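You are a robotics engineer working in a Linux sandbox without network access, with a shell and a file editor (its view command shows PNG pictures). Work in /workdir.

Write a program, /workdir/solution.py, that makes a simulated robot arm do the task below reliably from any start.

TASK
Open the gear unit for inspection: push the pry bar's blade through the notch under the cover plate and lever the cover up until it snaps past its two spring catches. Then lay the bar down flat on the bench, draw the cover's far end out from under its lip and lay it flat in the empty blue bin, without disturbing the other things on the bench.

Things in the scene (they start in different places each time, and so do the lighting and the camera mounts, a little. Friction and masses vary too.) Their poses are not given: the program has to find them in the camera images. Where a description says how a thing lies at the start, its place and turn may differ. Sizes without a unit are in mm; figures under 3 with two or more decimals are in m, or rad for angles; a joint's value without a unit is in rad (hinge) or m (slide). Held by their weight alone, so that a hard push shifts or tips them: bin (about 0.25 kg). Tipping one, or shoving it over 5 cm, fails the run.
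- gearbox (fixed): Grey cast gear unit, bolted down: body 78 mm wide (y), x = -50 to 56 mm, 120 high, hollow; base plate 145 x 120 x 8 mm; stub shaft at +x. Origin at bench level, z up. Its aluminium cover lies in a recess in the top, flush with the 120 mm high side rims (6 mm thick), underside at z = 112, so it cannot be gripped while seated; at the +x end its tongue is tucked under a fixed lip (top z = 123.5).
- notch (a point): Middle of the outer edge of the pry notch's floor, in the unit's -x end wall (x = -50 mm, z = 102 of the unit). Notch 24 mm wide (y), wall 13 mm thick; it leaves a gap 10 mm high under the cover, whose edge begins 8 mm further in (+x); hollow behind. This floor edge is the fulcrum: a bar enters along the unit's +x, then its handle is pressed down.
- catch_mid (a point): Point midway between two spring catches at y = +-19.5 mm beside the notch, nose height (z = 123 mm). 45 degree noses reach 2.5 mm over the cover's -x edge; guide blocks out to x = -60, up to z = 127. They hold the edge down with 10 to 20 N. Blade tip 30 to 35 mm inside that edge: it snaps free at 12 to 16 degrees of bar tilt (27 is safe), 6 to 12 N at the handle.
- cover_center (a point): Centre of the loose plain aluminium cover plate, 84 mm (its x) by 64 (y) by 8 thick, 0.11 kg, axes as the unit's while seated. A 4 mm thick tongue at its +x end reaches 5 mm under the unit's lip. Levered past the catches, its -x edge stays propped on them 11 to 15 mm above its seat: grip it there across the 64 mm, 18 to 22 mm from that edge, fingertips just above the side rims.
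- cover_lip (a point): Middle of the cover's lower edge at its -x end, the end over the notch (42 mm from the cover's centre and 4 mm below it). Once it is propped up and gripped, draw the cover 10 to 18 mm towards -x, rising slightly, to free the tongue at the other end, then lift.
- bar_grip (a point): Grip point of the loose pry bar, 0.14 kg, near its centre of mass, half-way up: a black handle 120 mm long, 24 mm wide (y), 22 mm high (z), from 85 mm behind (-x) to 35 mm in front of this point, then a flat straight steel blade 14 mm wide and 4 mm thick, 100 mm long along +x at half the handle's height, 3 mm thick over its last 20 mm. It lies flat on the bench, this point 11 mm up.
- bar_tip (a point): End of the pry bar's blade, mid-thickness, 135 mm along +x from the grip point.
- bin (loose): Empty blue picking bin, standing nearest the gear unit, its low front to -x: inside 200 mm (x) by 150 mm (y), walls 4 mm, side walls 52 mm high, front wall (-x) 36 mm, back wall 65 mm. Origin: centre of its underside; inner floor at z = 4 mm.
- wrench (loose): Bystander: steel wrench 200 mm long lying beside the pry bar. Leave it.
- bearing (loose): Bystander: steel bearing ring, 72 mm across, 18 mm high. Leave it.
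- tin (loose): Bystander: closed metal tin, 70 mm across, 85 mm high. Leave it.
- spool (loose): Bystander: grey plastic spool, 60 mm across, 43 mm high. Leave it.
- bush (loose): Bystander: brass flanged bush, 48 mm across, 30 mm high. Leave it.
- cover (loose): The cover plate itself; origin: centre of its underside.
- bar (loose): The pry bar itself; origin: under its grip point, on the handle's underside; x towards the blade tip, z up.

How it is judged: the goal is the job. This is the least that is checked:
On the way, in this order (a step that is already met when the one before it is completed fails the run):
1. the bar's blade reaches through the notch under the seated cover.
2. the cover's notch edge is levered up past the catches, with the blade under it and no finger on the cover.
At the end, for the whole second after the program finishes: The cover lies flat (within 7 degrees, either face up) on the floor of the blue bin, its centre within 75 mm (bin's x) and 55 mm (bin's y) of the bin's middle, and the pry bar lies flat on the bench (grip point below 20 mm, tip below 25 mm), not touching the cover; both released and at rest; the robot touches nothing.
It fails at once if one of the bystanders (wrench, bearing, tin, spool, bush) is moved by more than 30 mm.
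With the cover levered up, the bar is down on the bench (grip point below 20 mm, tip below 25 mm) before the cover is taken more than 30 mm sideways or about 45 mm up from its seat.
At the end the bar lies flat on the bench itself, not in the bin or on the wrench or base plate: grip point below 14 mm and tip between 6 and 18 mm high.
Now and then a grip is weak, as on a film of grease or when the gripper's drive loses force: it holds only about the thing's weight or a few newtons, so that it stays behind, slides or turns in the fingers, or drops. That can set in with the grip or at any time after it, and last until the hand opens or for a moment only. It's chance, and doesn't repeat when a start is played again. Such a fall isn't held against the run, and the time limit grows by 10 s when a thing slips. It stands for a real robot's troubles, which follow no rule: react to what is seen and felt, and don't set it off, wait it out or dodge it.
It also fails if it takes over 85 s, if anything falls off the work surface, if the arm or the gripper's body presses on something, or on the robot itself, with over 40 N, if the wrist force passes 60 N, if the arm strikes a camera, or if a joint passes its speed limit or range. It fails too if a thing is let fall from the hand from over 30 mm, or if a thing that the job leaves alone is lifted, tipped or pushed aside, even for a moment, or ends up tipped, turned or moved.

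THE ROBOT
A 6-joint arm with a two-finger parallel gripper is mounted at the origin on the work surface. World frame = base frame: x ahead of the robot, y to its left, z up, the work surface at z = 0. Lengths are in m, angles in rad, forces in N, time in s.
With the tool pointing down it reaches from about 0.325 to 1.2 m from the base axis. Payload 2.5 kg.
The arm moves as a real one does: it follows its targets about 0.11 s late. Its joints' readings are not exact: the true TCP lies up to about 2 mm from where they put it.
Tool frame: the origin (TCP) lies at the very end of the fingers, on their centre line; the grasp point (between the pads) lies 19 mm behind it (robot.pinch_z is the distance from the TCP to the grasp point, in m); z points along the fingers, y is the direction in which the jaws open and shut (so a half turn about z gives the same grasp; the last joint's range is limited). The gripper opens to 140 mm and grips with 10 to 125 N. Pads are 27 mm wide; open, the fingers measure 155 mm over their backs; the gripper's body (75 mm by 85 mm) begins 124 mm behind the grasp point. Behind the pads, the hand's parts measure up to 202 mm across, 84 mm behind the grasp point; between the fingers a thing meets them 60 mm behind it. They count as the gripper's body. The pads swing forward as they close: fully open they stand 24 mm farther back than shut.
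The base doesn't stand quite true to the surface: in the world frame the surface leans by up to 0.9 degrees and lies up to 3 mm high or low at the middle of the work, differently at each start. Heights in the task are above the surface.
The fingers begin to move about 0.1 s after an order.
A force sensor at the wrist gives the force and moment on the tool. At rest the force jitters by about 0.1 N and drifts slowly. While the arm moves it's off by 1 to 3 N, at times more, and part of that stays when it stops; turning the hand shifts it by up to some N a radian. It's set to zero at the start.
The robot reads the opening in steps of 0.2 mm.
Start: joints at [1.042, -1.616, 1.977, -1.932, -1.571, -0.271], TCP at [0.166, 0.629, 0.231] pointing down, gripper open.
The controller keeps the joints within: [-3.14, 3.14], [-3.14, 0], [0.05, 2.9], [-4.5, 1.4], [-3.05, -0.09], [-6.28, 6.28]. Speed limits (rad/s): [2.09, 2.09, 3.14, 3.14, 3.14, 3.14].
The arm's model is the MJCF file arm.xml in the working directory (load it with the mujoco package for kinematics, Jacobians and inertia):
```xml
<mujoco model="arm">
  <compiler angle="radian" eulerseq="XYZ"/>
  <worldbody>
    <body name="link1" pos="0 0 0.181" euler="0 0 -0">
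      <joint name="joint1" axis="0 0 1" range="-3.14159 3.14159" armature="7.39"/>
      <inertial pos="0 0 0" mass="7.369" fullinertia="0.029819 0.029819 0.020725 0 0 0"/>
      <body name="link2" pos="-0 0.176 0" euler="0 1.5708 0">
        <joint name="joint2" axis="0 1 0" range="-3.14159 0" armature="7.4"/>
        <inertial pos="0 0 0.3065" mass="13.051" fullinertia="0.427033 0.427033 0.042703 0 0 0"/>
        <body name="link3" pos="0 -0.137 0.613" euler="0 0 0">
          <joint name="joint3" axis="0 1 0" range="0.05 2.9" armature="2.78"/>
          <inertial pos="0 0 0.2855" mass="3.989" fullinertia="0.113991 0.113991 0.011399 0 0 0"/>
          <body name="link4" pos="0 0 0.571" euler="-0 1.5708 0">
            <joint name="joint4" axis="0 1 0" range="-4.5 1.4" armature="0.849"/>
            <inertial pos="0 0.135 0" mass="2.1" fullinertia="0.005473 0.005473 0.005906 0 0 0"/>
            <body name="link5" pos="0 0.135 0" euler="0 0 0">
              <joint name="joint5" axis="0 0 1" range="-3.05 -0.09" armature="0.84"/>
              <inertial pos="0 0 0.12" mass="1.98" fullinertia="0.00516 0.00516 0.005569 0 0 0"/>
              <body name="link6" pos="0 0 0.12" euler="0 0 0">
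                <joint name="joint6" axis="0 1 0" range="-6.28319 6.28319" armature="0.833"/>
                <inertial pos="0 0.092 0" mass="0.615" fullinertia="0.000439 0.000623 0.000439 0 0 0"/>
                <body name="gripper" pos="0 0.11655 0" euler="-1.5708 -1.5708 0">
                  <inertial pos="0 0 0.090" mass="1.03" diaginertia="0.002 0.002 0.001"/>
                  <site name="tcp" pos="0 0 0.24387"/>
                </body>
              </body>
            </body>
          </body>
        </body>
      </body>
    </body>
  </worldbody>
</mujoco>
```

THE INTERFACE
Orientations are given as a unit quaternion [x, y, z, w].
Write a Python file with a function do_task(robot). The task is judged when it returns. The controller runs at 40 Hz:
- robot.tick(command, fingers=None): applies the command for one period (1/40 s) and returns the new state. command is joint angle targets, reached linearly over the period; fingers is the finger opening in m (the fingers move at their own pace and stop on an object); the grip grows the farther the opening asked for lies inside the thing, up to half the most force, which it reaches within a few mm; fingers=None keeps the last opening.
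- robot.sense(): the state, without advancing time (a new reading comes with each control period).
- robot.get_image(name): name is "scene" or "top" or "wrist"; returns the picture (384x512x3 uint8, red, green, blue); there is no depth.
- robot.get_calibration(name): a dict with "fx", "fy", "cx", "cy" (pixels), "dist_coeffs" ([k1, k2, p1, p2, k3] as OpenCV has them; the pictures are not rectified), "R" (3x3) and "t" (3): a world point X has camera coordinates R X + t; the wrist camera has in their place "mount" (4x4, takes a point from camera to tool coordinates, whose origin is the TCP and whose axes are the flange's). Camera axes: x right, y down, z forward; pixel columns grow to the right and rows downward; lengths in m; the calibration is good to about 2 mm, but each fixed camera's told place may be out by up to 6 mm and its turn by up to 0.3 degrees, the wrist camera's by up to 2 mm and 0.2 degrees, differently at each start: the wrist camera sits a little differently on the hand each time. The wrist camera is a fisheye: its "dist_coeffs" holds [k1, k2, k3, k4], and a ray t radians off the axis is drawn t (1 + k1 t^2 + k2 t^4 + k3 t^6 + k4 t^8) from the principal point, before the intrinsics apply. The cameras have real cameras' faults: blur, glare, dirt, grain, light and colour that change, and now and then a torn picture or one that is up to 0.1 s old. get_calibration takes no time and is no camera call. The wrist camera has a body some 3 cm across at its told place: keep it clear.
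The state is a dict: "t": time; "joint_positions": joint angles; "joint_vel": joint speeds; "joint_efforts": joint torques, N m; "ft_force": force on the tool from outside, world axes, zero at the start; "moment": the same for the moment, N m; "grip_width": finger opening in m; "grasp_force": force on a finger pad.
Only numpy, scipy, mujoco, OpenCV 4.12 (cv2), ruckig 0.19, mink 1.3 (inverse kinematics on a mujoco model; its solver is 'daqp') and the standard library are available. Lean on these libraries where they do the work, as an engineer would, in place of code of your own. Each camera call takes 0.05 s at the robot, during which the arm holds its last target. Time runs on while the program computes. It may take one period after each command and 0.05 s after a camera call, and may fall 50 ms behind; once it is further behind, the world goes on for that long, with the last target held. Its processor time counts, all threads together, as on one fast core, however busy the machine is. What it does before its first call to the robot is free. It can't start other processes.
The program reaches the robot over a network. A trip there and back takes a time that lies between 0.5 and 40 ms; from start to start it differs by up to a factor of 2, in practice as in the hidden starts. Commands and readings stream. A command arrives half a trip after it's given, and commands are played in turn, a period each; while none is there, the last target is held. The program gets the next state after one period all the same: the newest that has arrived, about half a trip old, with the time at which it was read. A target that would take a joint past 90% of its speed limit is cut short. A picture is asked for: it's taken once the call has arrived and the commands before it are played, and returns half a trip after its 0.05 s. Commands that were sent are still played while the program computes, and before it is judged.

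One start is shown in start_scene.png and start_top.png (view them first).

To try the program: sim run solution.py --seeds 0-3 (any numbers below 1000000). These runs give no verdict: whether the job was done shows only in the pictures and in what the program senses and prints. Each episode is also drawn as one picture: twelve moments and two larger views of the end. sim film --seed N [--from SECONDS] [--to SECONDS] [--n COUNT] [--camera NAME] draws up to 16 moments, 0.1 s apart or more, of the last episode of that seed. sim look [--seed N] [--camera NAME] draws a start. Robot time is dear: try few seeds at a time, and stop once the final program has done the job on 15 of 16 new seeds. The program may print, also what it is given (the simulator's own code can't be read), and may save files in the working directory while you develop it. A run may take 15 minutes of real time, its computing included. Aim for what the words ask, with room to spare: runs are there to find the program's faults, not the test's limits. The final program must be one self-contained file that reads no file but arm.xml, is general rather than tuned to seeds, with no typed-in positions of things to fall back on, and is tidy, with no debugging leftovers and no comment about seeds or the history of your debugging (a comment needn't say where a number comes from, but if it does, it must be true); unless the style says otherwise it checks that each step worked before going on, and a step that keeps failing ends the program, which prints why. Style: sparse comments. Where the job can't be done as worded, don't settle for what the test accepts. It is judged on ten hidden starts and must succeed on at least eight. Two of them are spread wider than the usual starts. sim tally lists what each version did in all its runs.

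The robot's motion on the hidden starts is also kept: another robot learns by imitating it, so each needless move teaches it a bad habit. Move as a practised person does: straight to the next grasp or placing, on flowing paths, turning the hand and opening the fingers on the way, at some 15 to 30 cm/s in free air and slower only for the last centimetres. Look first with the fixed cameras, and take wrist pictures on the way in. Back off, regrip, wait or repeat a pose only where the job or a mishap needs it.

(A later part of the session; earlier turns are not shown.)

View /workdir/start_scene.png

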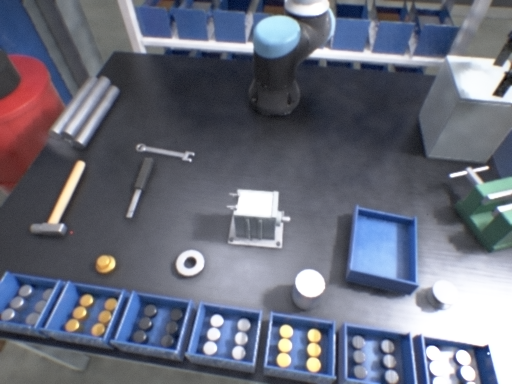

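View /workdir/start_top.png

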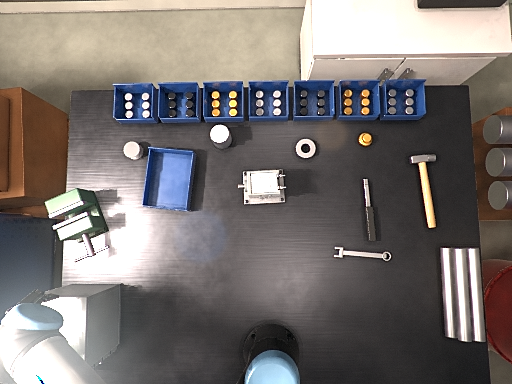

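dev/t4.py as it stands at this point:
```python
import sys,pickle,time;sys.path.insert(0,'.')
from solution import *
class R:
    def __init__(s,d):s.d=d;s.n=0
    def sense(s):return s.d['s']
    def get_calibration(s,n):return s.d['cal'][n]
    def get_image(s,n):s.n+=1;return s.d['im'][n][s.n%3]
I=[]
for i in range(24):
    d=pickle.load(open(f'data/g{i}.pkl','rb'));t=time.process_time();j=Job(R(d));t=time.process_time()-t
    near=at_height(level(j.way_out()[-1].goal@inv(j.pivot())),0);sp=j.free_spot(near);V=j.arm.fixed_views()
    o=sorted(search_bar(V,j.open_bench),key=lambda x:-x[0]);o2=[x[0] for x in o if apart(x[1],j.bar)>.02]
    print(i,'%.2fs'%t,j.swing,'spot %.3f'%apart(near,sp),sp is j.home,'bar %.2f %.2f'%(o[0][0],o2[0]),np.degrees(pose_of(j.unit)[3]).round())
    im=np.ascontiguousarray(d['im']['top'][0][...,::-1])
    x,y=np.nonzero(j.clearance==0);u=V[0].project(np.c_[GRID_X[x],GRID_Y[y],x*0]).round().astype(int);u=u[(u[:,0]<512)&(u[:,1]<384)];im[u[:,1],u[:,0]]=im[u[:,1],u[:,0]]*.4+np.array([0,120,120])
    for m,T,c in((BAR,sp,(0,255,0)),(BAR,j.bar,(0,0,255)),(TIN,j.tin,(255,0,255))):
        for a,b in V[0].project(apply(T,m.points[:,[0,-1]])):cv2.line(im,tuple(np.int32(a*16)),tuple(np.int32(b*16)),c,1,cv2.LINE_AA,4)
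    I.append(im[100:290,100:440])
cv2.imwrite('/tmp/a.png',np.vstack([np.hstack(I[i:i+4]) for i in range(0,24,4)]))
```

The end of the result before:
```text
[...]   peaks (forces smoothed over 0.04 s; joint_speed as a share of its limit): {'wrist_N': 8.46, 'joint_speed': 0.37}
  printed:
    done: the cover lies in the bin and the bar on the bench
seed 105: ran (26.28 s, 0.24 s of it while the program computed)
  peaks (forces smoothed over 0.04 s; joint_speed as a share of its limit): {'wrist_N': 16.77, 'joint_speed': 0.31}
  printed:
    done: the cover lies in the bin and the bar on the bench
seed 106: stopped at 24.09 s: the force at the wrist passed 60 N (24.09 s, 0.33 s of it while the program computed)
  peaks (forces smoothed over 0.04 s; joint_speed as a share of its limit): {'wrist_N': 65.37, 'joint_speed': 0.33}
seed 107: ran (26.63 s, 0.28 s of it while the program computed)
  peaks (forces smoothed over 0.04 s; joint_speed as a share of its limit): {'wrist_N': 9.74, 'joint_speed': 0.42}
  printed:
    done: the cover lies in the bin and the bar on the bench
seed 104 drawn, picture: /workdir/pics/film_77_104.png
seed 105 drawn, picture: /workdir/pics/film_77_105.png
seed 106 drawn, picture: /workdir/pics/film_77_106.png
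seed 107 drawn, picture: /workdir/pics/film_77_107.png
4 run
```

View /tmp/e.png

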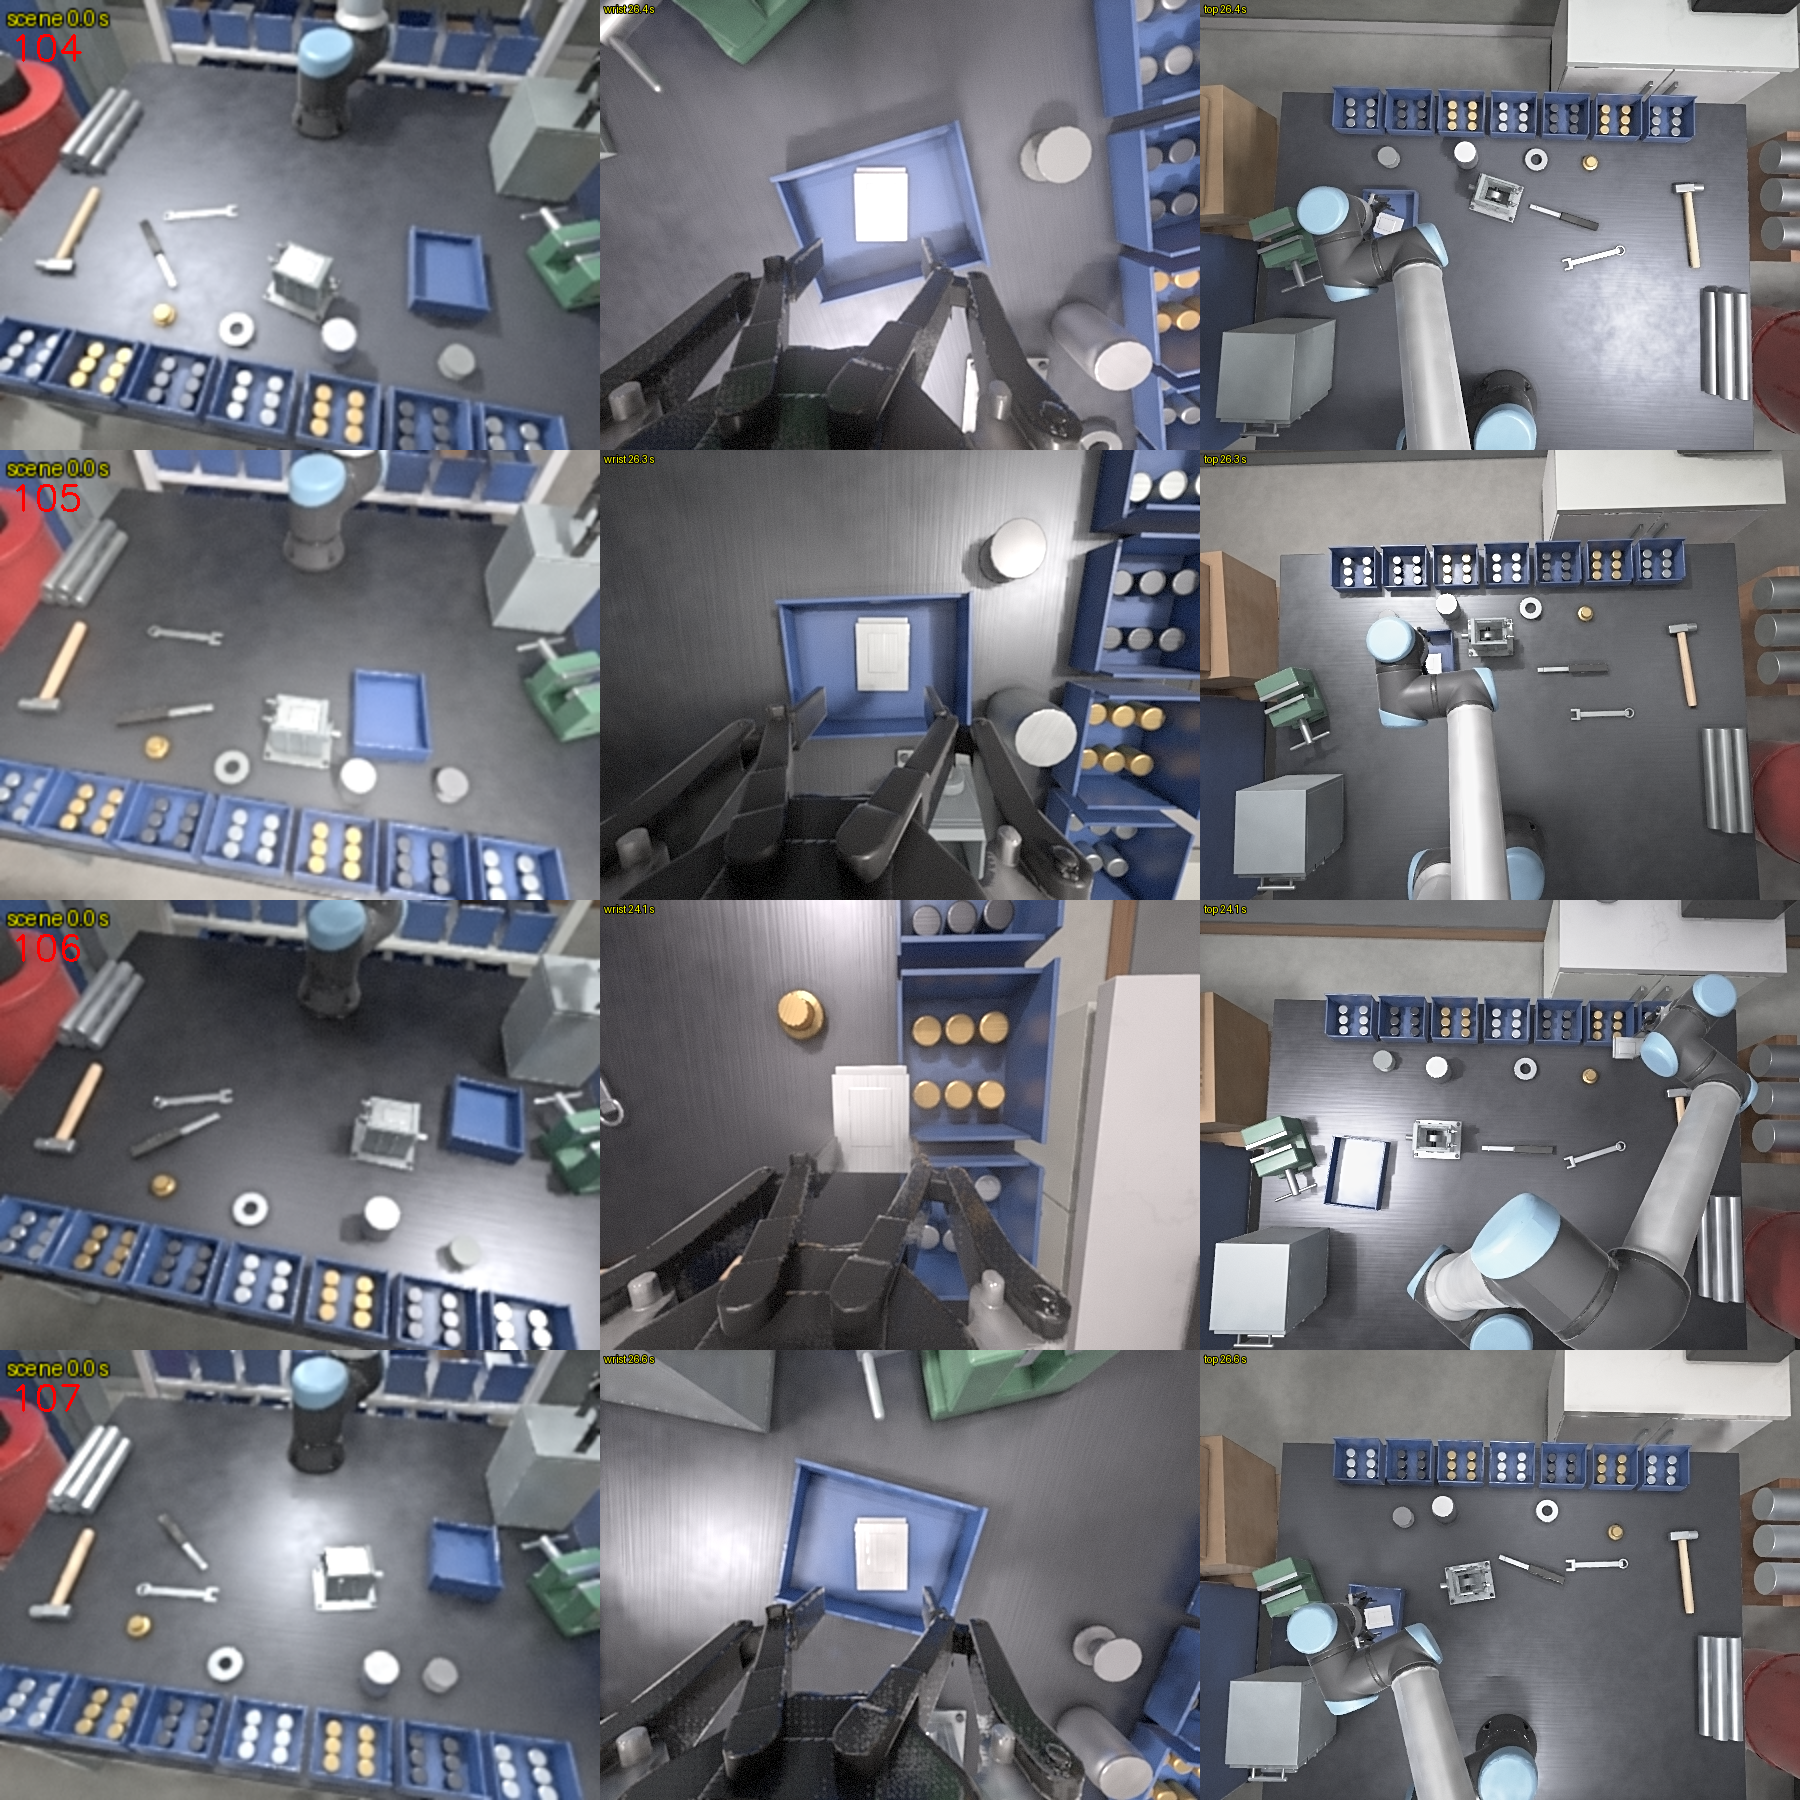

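```bash
cd /workdir && cat dev/grab.py; ls data | head -50
```

```text
import numpy as np, pickle, time, os, glob
def do_task(robot):
    d={'cal':{n:robot.get_calibration(n) for n in('scene','top','wrist')},'s':robot.sense()}
    d['im']={n:[robot.get_image(n) for _ in range(3)] for n in('scene','top')}
    d['im']['wrist']=[robot.get_image('wrist')]
    n=len(glob.glob('data/g*.pkl'))
    pickle.dump(d,open(f'data/g{n}.pkl','wb'))
e0.pkl
g0.pkl
g1.pkl
g10.pkl
g11.pkl
g12.pkl
g13.pkl
g14.pkl
g15.pkl
g16.pkl
g17.pkl
g18.pkl
g19.pkl
g2.pkl
g20.pkl
g21.pkl
g22.pkl
g23.pkl
g3.pkl
g4.pkl
g5.pkl
g6.pkl
g7.pkl
g8.pkl
g9.pkl
r_0017.pkl
r_00d8.pkl
r_03cc.pkl
r_07cf.pkl
r_26e0.pkl
r_27c2.pkl
r_396b.pkl
r_4141.pkl
r_430d.pkl
r_5707.pkl
r_5aa7.pkl
r_6bf5.pkl
r_899e.pkl
r_952d.pkl
r_a945.pkl
r_c5a9.pkl
```

```bash
cd /workdir && sim run dev/grab.py --seeds 106 | tail -2; sim run dev/grab.py --seeds 200-230 | grep -c ran; ls data/g*.pkl | wc -l
cat > dev/t6.py <<'E'
exec(open('dev/t4.py').read().split('I=[]')[0])
a,b=map(int,sys.argv[1:3]);I=[]
for i in range(a,b):
    d=pickle.load(open(f'data/g{i}.pkl','rb'));im=np.ascontiguousarray(d['im']['top'][0][...,::-1])
    try:
        t=time.process_time();j=Job(R(d));t=time.process_time()-t;V=j.arm.fixed_views()
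        j.held=inv(local(z=5.5));j.arm.target=j.bar_in_notch(j.unit)@inv(j.held)
        near=at_height(level(j.way_out()[-1].goal@inv(j.pivot())),0);sp=j.free_spot(near)
        o=sorted(search_bar(V,j.open_bench),key=lambda x:-x[0]);o2=[x[0] for x in o if apart(x[1],j.bar)>.02]
        print(i,'%.2fs'%t,'swing',j.swing,'spot %.3f'%apart(near,sp),sp is j.home,'bar %.2f %.2f'%(o[0][0],o2[0]),np.degrees(pose_of(j.unit)[3]).round(),'bin',j.bin[:2,3].round(3),round(apart(j.bin,j.unit),2))
        B=Model([(p,q,45,0,'w') for p,q in outline(104,79)])
        for m,T,c in((BAR,sp,(0,255,0)),(BAR,j.bar,(0,0,255)),(TIN,j.tin,(255,0,255)),(B,j.bin,(0,255,255)),(HOUSING,j.unit,(0,128,255))):
            for p,q in V[0].project(apply(T,m.points[:,[0,-1]])):cv2.line(im,tuple(np.int32(p*16)),tuple(np.int32(q*16)),c,1,cv2.LINE_AA,4)
    except Failure as e:print(i,e)
    im=im[80:290,80:440].copy();cv2.putText(im,str(i),(5,200),0,.6,(0,0,255),2);I.append(im)
I+=[I[0]*0]*(-len(I)%4)
cv2.imwrite('/tmp/a.png',np.vstack([np.hstack(I[i:i+4]) for i in range(0,len(I),4)]))
E
python dev/t6.py 24 56
```

View /tmp/a.png

```text
  peaks (forces smoothed over 0.04 s; joint_speed as a share of its limit): {'wrist_N': 0.04, 'joint_speed': 0.0}
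1 run
31
56
24 1.10s swing 0 spot 0.050 False bar 0.83 0.68 89.0 bin [ 0.788 -0.376] 0.64
25 1.04s swing 0 spot 0.036 False bar 0.74 0.62 98.0 bin [0.38 0.44] 0.46
26 1.12s swing 0 spot 0.141 True bar 0.79 0.64 94.0 bin [0.42  0.328] 0.34
27 0.89s swing 0 spot 0.020 False bar 0.75 0.65 76.0 bin [0.324 0.352] 0.27
28 0.89s swing 22 spot 0.190 False bar 0.64 0.56 79.0 bin [0.46 0.28] 0.21
29 0.99s swing 0 spot 0.036 False bar 0.81 0.66 78.0 bin [0.492 0.44 ] 0.32
30 0.87s swing 0 spot 0.042 False bar 0.78 0.64 77.0 bin [0.588 0.336] 0.27
31 0.91s swing 0 spot 0.020 False bar 0.75 0.64 93.0 bin [0.396 0.336] 0.24
32 1.19s swing 0 spot 0.036 False bar 0.75 0.67 83.0 bin [0.556 0.384] 0.26
33 1.14s swing 0 spot 0.020 False bar 0.80 0.62 95.0 bin [0.556 0.36 ] 0.23
34 0.92s swing 0 spot 0.020 False bar 0.74 0.63 69.0 bin [0.476 0.432] 0.29
35 1.07s swing 0 spot 0.020 False bar 0.74 0.58 92.0 bin [0.34  0.368] 0.32
36 1.18s swing 0 spot 0.141 False bar 0.69 0.61 97.0 bin [0.396 0.256] 0.27
37 1.22s swing 0 spot 0.000 False bar 0.79 0.67 102.0 bin [0.356 0.4  ] 0.37
38 0.98s swing 0 spot 0.022 False bar 0.69 0.56 108.0 bin [0.516 0.424] 0.22
39 1.18s swing 0 spot 0.020 False bar 0.71 0.64 86.0 bin [0.404 0.44 ] 0.25
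40 1.08s swing 0 spot 0.071 False bar 0.74 0.67 105.0 bin [0.58  0.304] 0.26
41 1.26s swing 0 spot 0.050 False bar 0.80 0.68 94.0 bin [0.524 0.44 ] 0.23
42 1.44s swing 0 spot 0.104 False bar 0.73 0.59 96.0 bin [0.524 0.32 ] 0.3
43 0.86s swing 0 spot 0.173 False bar 0.74 0.57 97.0 bin [0.492 0.312] 0.26
44 1.11s swing 0 spot 0.071 False bar 0.57 0.57 111.0 bin [0.54  0.368] 0.35
45 1.33s swing 0 spot 0.028 False bar 0.75 0.62 108.0 bin [0.452 0.392] 0.23
46 0.94s swing 0 spot 0.045 False bar 0.78 0.67 97.0 bin [0.54  0.392] 0.36
47 1.30s swing 0 spot 0.184 False bar 0.77 0.73 82.0 bin [0.428 0.456] 0.49
48 1.16s swing 0 spot 0.092 False bar 0.71 0.67 106.0 bin [0.388 0.256] 0.26
49 0.93s swing 0 spot 0.022 False bar 0.73 0.59 73.0 bin [0.396 0.456] 0.51
50 1.53s swing 0 spot 0.032 False bar 0.75 0.65 78.0 bin [0.508 0.296] 0.28
51 1.38s swing 0 spot 0.165 False bar 0.77 0.58 105.0 bin [0.484 0.352] 0.34
52 0.94s swing 0 spot 0.020 False bar 0.76 0.73 85.0 bin [0.452 0.448] 0.21
53 0.94s swing 0 spot 0.020 False bar 0.67 0.54 81.0 bin [0.484 0.432] 0.23
54 1.11s swing 0 spot 0.041 False bar 0.76 0.62 82.0 bin [0.58  0.432] 0.35
55 1.19s swing 0 spot 0.000 False bar 0.75 0.60 112.0 bin [0.508 0.272] 0.23
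```

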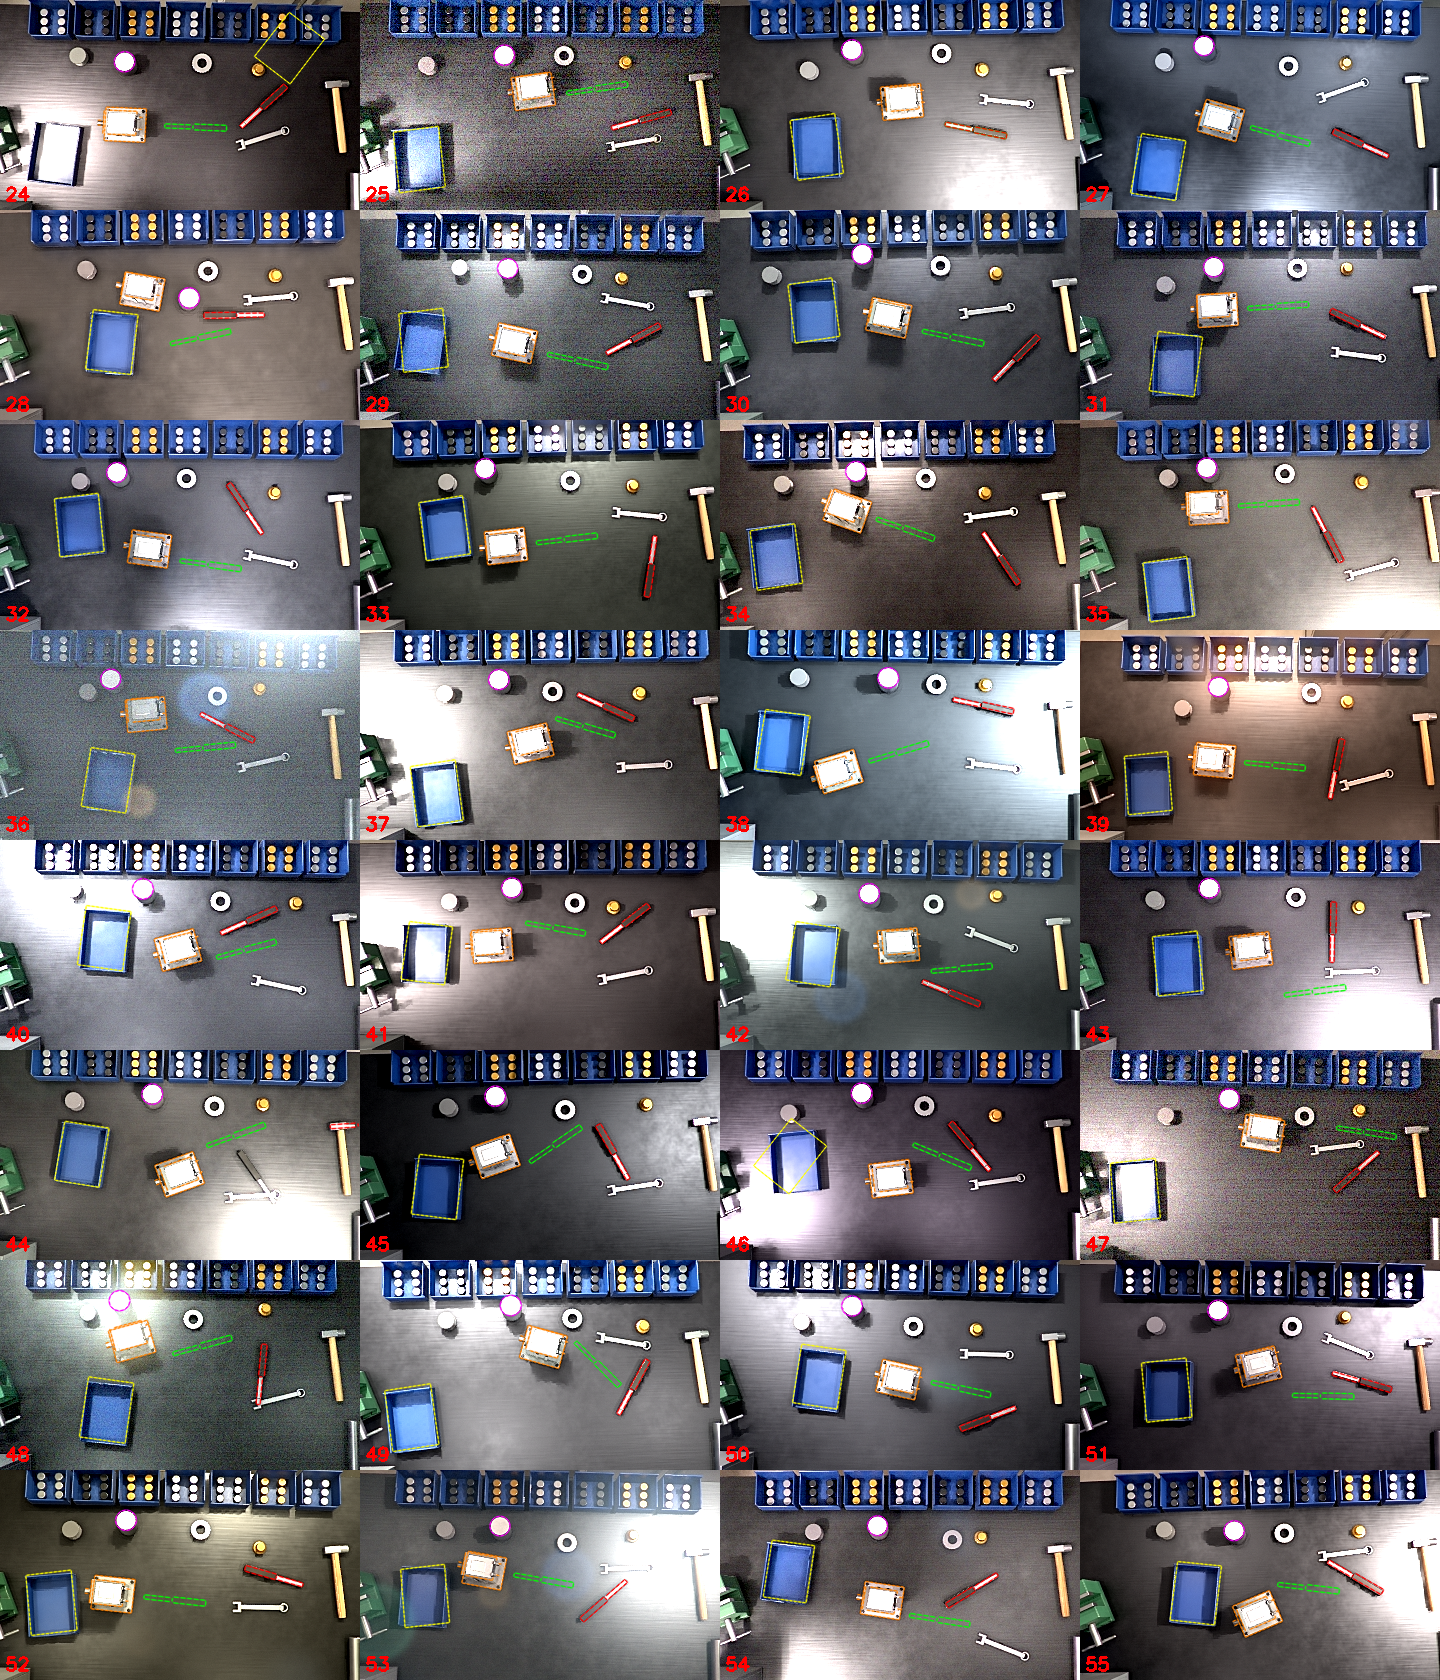

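```bash
cd /workdir && cat > dev/t7.py <<'E'
exec(open('dev/t4.py').read().split('I=[]')[0])
S=[Arm(R(pickle.load(open(f'data/g{i}.pkl','rb')))).fixed_views() for i in range(56)]
print([v.centre.round(2) for v in S[0]])
def diff(view):return (view.rgb[...,2]-view.rgb[...,0])/150
def b40(view):return np.log(view.rgb[...,2]+40)-np.log(view.rgb[...,0]+40)
def run(ch,comb):
    out=[]
    for views in S:
        plans=[[Plan(v,ch,z,1.2,2) for z in (0,52)] for v in views]
        def score(yaw):
            r=[]
            for pp in plans:
                sides=[np.maximum(*(p.step(yaw,a,b,10) for p in pp)) for a,b in outline(104,79)]
                r.append((np.mean(sides,0)+np.min(sides,0))/2)
            return comb(r)
        f=best_places(score,turns(7.5,180),2,8)
        o=[q for q,T in f if apart(T,f[0][1])>.12]
        out.append((f[0][0],o[0] if o else f[-1][0],*f[0][1][:2,3],np.degrees(pose_of(f[0][1])[3])))
    return np.array(out)
np.set_printoptions(suppress=True,linewidth=200)
ref=None
for n,ch in(('log',blueness),('b40',b40),('diff',diff)):
  for m,c in(('mean',lambda r:np.mean(r,0)),('maxmean',lambda r:(np.max(r,0)+np.mean(r,0))/2)):
    t=time.process_time();o=run(ch,c);t=time.process_time()-t;ref=o if ref is None else ref
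    k=np.argsort(o[:,0]-o[:,1])[:4];print(n,m,'%.2fs'%(t/56),'minq %.2f maxfalse %.2f'%(o[:,0].min(),o[:,1].max()),k,(o[:,0]-o[:,1])[k].round(2),o[24,2:].round(3),o[46,2:].round(3),np.abs(o-ref)[:,2:4].max().round(3))
E
python dev/t7.py
```

```bash
cd /workdir && cat > dev/t8.py <<'E'
exec(open('dev/t4.py').read().split('I=[]')[0])
np.set_printoptions(suppress=True,linewidth=200)
rows=[]
for i in range(56):
    j=Job(R(pickle.load(open(f'data/g{i}.pkl','rb'))));V=j.arm.fixed_views()
    o=sorted(search_bar(V,j.open_bench),key=lambda x:-x[0]);c=[]
    for q,T in o:
        f=[]
        for v,U in ((V[0],T),(V[1],align(V[1],BAR,T,(12,10,1.5)))):
            sh=evidence(v,BAR,U);lines = np.array([np.linspace((42, 0, 13), (128, 0, 13), 16), np.linspace((-78, 0, 22), (28, 0, 22), 16)])
            b,h=np.log(sample(v.grey,v.project(apply(U,lines*MM)))+12)
            f.append([sh[k] for k in('blade','handle','tip','neck','butt')]+[soft(np.median(b)-np.quantile(h,.9))])
        c.append((q,T,np.array(f)))
    rows.append(c)
    if o[0][0]-[x[0] for x in o if apart(x[1],o[0][1])>.02][0]<.07:
        print(i)
        for q,T,f in c[:4]:print('  %.2f'%q,(pose_of(T)[[0,1,3]]*[1,1,57.3]).round(2),f.ravel().round(2))
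pickle.dump(rows,open('/tmp/bars.pkl','wb'))
E
python dev/t8.py
```

```text
[array([0.43, 0.01, 1.25]), array([1.06, 0.08, 0.84])]
log mean 0.16s minq 0.50 maxfalse 0.56 [24 18  0  3] [0.03 0.05 0.08 0.09] [0.396 0.44  0.   ] [0.516 0.368 7.5  ] 0.0
log maxmean 0.17s minq 0.52 maxfalse 0.60 [24 46  0 40] [0.   0.1  0.11 0.11] [  0.788  -0.4   142.5  ] [0.516 0.376 0.   ] 0.84
b40 mean 0.17s minq 0.42 maxfalse 0.47 [24 18  0 11] [0.03 0.05 0.1  0.1 ] [0.396 0.448 0.   ] [0.516 0.368 7.5  ] 0.016
b40 maxmean 0.16s minq 0.45 maxfalse 0.50 [24 46  5 18] [0.02 0.1  0.1  0.1 ] [0.396 0.448 0.   ] [0.516 0.368 7.5  ] 0.016
diff mean 0.15s minq 0.35 maxfalse 0.41 [24 18 46 11] [0.   0.1  0.11 0.11] [  0.396   0.44  172.5  ] [0.524 0.376 7.5  ] 0.016
diff maxmean 0.17s minq 0.37 maxfalse 0.46 [24 46  9 47] [0.   0.12 0.13 0.13] [ 0.372  0.456 82.5  ] [0.516 0.376 7.5  ] 0.024
```

```text
15
  0.76 [   0.44   -0.36 -174.51] [0.93 0.79 0.92 0.9  0.68 0.78 0.85 0.71 0.82 0.   0.78 0.71]
  0.76 [   0.44   -0.36 -174.51] [0.93 0.79 0.92 0.9  0.76 0.75 0.84 0.7  0.82 0.   0.77 0.7 ]
  0.69 [  0.86  -0.11 172.51] [0.66 0.86 0.91 0.8  0.87 0.82 0.46 0.64 0.77 0.   0.74 0.77]
  0.67 [ 0.27 -0.38  3.5 ] [0.93 0.28 0.89 0.92 0.4  0.88 0.83 0.27 0.72 0.75 0.32 0.79]
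19
  0.67 [  0.4   -0.29 -95.51] [0.87 0.74 0.83 0.77 0.82 0.58 0.81 0.59 0.73 0.   0.46 0.62]
  0.66 [  0.4   -0.29 -94.01] [0.87 0.72 0.81 0.77 0.8  0.58 0.82 0.59 0.72 0.   0.46 0.61]
  0.61 [ 0.39 -0.46 84.01] [0.87 0.16 0.77 0.83 0.13 0.68 0.82 0.27 0.78 0.74 0.57 0.73]
  0.60 [ 0.38 -0.57  9.5 ] [0.44 0.5  0.15 0.85 0.46 0.7  0.71 0.58 0.36 0.73 0.75 0.78]
39
  0.71 [  0.5   -0.23 169.01] [0.92 0.73 0.93 0.89 0.51 0.81 0.83 0.49 0.76 0.   0.67 0.73]
  0.71 [  0.5   -0.23 168.51] [0.92 0.73 0.93 0.89 0.49 0.81 0.83 0.47 0.76 0.   0.64 0.73]
  0.64 [ 0.33 -0.21 -7.5 ] [0.92 0.27 0.88 0.93 0.15 0.86 0.83 0.21 0.79 0.76 0.32 0.8 ]
  0.64 [  0.46  -0.45 105.01] [0.92 0.32 0.11 0.92 0.76 0.84 0.81 0.21 0.36 0.81 0.77 0.81]
44
  0.57 [ 0.67 -0.64 95.51] [0.83 0.3  0.92 0.   0.85 0.84 0.74 0.13 0.81 0.46 0.   0.8 ]
  0.57 [ 0.67 -0.64 96.01] [0.81 0.31 0.92 0.   0.85 0.84 0.74 0.12 0.83 0.42 0.   0.8 ]
  0.57 [ 0.39 -0.58  9.5 ] [0.75 0.55 0.03 0.76 0.37 0.54 0.7  0.47 0.31 0.67 0.57 0.75]
  0.53 [  0.66  -0.46 -86.01] [0.82 0.36 0.85 0.87 0.26 0.8  0.74 0.09 0.68 0.   0.16 0.55]
47
  0.77 [  0.5  -0.3 -48.5] [0.93 0.82 0.91 0.89 0.85 0.82 0.81 0.57 0.76 0.76 0.47 0.7 ]
  0.77 [  0.49  -0.3  -49.  ] [0.93 0.82 0.92 0.89 0.84 0.81 0.81 0.57 0.76 0.76 0.47 0.69]
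  0.73 [  0.61  -0.44 129.51] [0.93 0.53 0.89 0.91 0.91 0.85 0.79 0.29 0.75 0.77 0.73 0.72]
  0.73 [  0.61  -0.43 129.01] [0.93 0.51 0.89 0.92 0.92 0.85 0.8  0.28 0.76 0.77 0.74 0.73]
48
  0.71 [  0.54  -0.29 174.01] [0.9  0.85 0.77 0.9  0.53 0.85 0.78 0.64 0.83 0.   0.37 0.69]
  0.70 [  0.54  -0.29 174.01] [0.9  0.85 0.77 0.9  0.53 0.85 0.76 0.64 0.84 0.   0.33 0.65]
  0.67 [  0.47  -0.47 110.51] [0.9  0.33 0.53 0.83 0.88 0.84 0.8  0.39 0.2  0.78 0.82 0.74]
  0.66 [  0.46  -0.46 107.01] [0.91 0.33 0.41 0.9  0.72 0.83 0.82 0.42 0.11 0.83 0.84 0.74]
52
  0.76 [   0.56   -0.3  -105.01] [0.93 0.73 0.91 0.9  0.84 0.83 0.84 0.61 0.81 0.   0.8  0.75]
  0.76 [   0.56   -0.31 -107.01] [0.93 0.72 0.91 0.9  0.81 0.83 0.85 0.62 0.81 0.   0.8  0.75]
  0.73 [ 0.51 -0.47 75.01] [0.92 0.33 0.9  0.91 0.93 0.86 0.85 0.17 0.8  0.81 0.86 0.81]
  0.72 [ 0.51 -0.47 73.01] [0.93 0.29 0.9  0.91 0.92 0.86 0.84 0.15 0.81 0.81 0.85 0.81]
```

```bash
cd /workdir && python - <<'E'
import pickle,cv2,numpy as np
I=[]
for i in (44,24):
    d=pickle.load(open(f'data/g{i}.pkl','rb'));I.append(np.hstack([cv2.resize(d['im'][n][0][...,::-1],None,fx=1.7,fy=1.7,interpolation=cv2.INTER_CUBIC) for n in('top','scene')]))
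cv2.imwrite('/tmp/a.png',np.vstack(I))
R=pickle.load(open('/tmp/bars.pkl','rb'))
np.set_printoptions(suppress=True,linewidth=200)
for q,T,f in R[44]:print(round(q,2),T[:2,3].round(2),round(np.degrees(np.arctan2(T[1,0],T[0,0]))),f.ravel().round(2))
E
```

View /tmp/a.png

```text
0.57 [ 0.67 -0.64] 96 [0.83 0.3  0.92 0.   0.85 0.84 0.74 0.13 0.81 0.46 0.   0.8 ]
0.57 [ 0.67 -0.64] 96 [0.81 0.31 0.92 0.   0.85 0.84 0.74 0.12 0.83 0.42 0.   0.8 ]
0.57 [ 0.39 -0.58] 9 [0.75 0.55 0.03 0.76 0.37 0.54 0.7  0.47 0.31 0.67 0.57 0.75]
0.53 [ 0.66 -0.46] -86 [0.82 0.36 0.85 0.87 0.26 0.8  0.74 0.09 0.68 0.   0.16 0.55]
0.52 [ 0.82 -0.42] 88 [0.8  0.79 0.06 0.86 0.5  0.02 0.39 0.4  0.76 0.55 0.29 0.73]
0.48 [ 0.4  -0.12] -85 [0.64 0.42 0.04 0.81 0.14 0.54 0.78 0.4  0.   0.   0.75 0.65]
0.47 [ 0.66 -0.47] -88 [0.81 0.34 0.   0.92 0.1  0.79 0.72 0.08 0.7  0.   0.15 0.56]
0.45 [ 0.71 -0.55] -179 [0.69 0.23 0.09 0.91 0.56 0.83 0.57 0.16 0.   0.   0.   0.74]
0.44 [ 0.56 -0.55] -172 [ 0.77  0.86  0.77  0.01  0.09  0.02  0.72  0.74  0.75  0.    0.32 -0.09]
0.42 [0.81 0.48] -88 [ 0.74  0.83  0.    0.15  0.61 -0.3   0.22  0.63  0.6   0.74  0.54  0.38]
0.42 [0.82 0.22] 92 [0.78 0.79 0.14 0.85 0.68 0.32 0.34 0.51 0.   0.   0.15 0.09]
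0.4 [ 0.54 -0.55] 3 [ 0.64  0.86  0.92  0.07  0.15 -0.05  0.54  0.73  0.84  0.    0.19 -0.18]
0.4 [ 0.83 -0.25] -96 [0.82 0.7  0.86 0.   0.82 0.18 0.33 0.45 0.   0.   0.27 0.14]
0.39 [ 0.59 -0.54] -170 [ 0.76  0.75  0.03  0.09  0.92 -0.05  0.71  0.62  0.17  0.    0.84 -0.33]
0.37 [0.81 0.44] -88 [ 0.8   0.82  0.2   0.85  0.2  -0.    0.36  0.41  0.12  0.51  0.08 -0.06]
0.35 [ 0.43 -0.56] 3 [ 0.76  0.49  0.05  0.01  0.15 -0.01  0.71  0.59  0.    0.    0.6   0.17]
0.34 [ 0.42 -0.29] 98 [ 0.63  0.4   0.81  0.05  0.02 -0.    0.74  0.44  0.78  0.    0.07 -0.02]
0.3 [0.82 0.27] 92 [ 0.79  0.74  0.87  0.19  0.82 -0.49  0.42  0.27  0.56  0.    0.12 -0.33]
0.28 [0.82 0.38] -88 [ 0.72  0.78  0.82  0.2   0.26 -0.27  0.04  0.56  0.64  0.23  0.45 -0.62]
0.21 [0.82 0.33] 92 [ 0.66  0.73  0.07  0.    0.86 -0.64  0.04  0.56  0.56  0.    0.67 -0.56]
```

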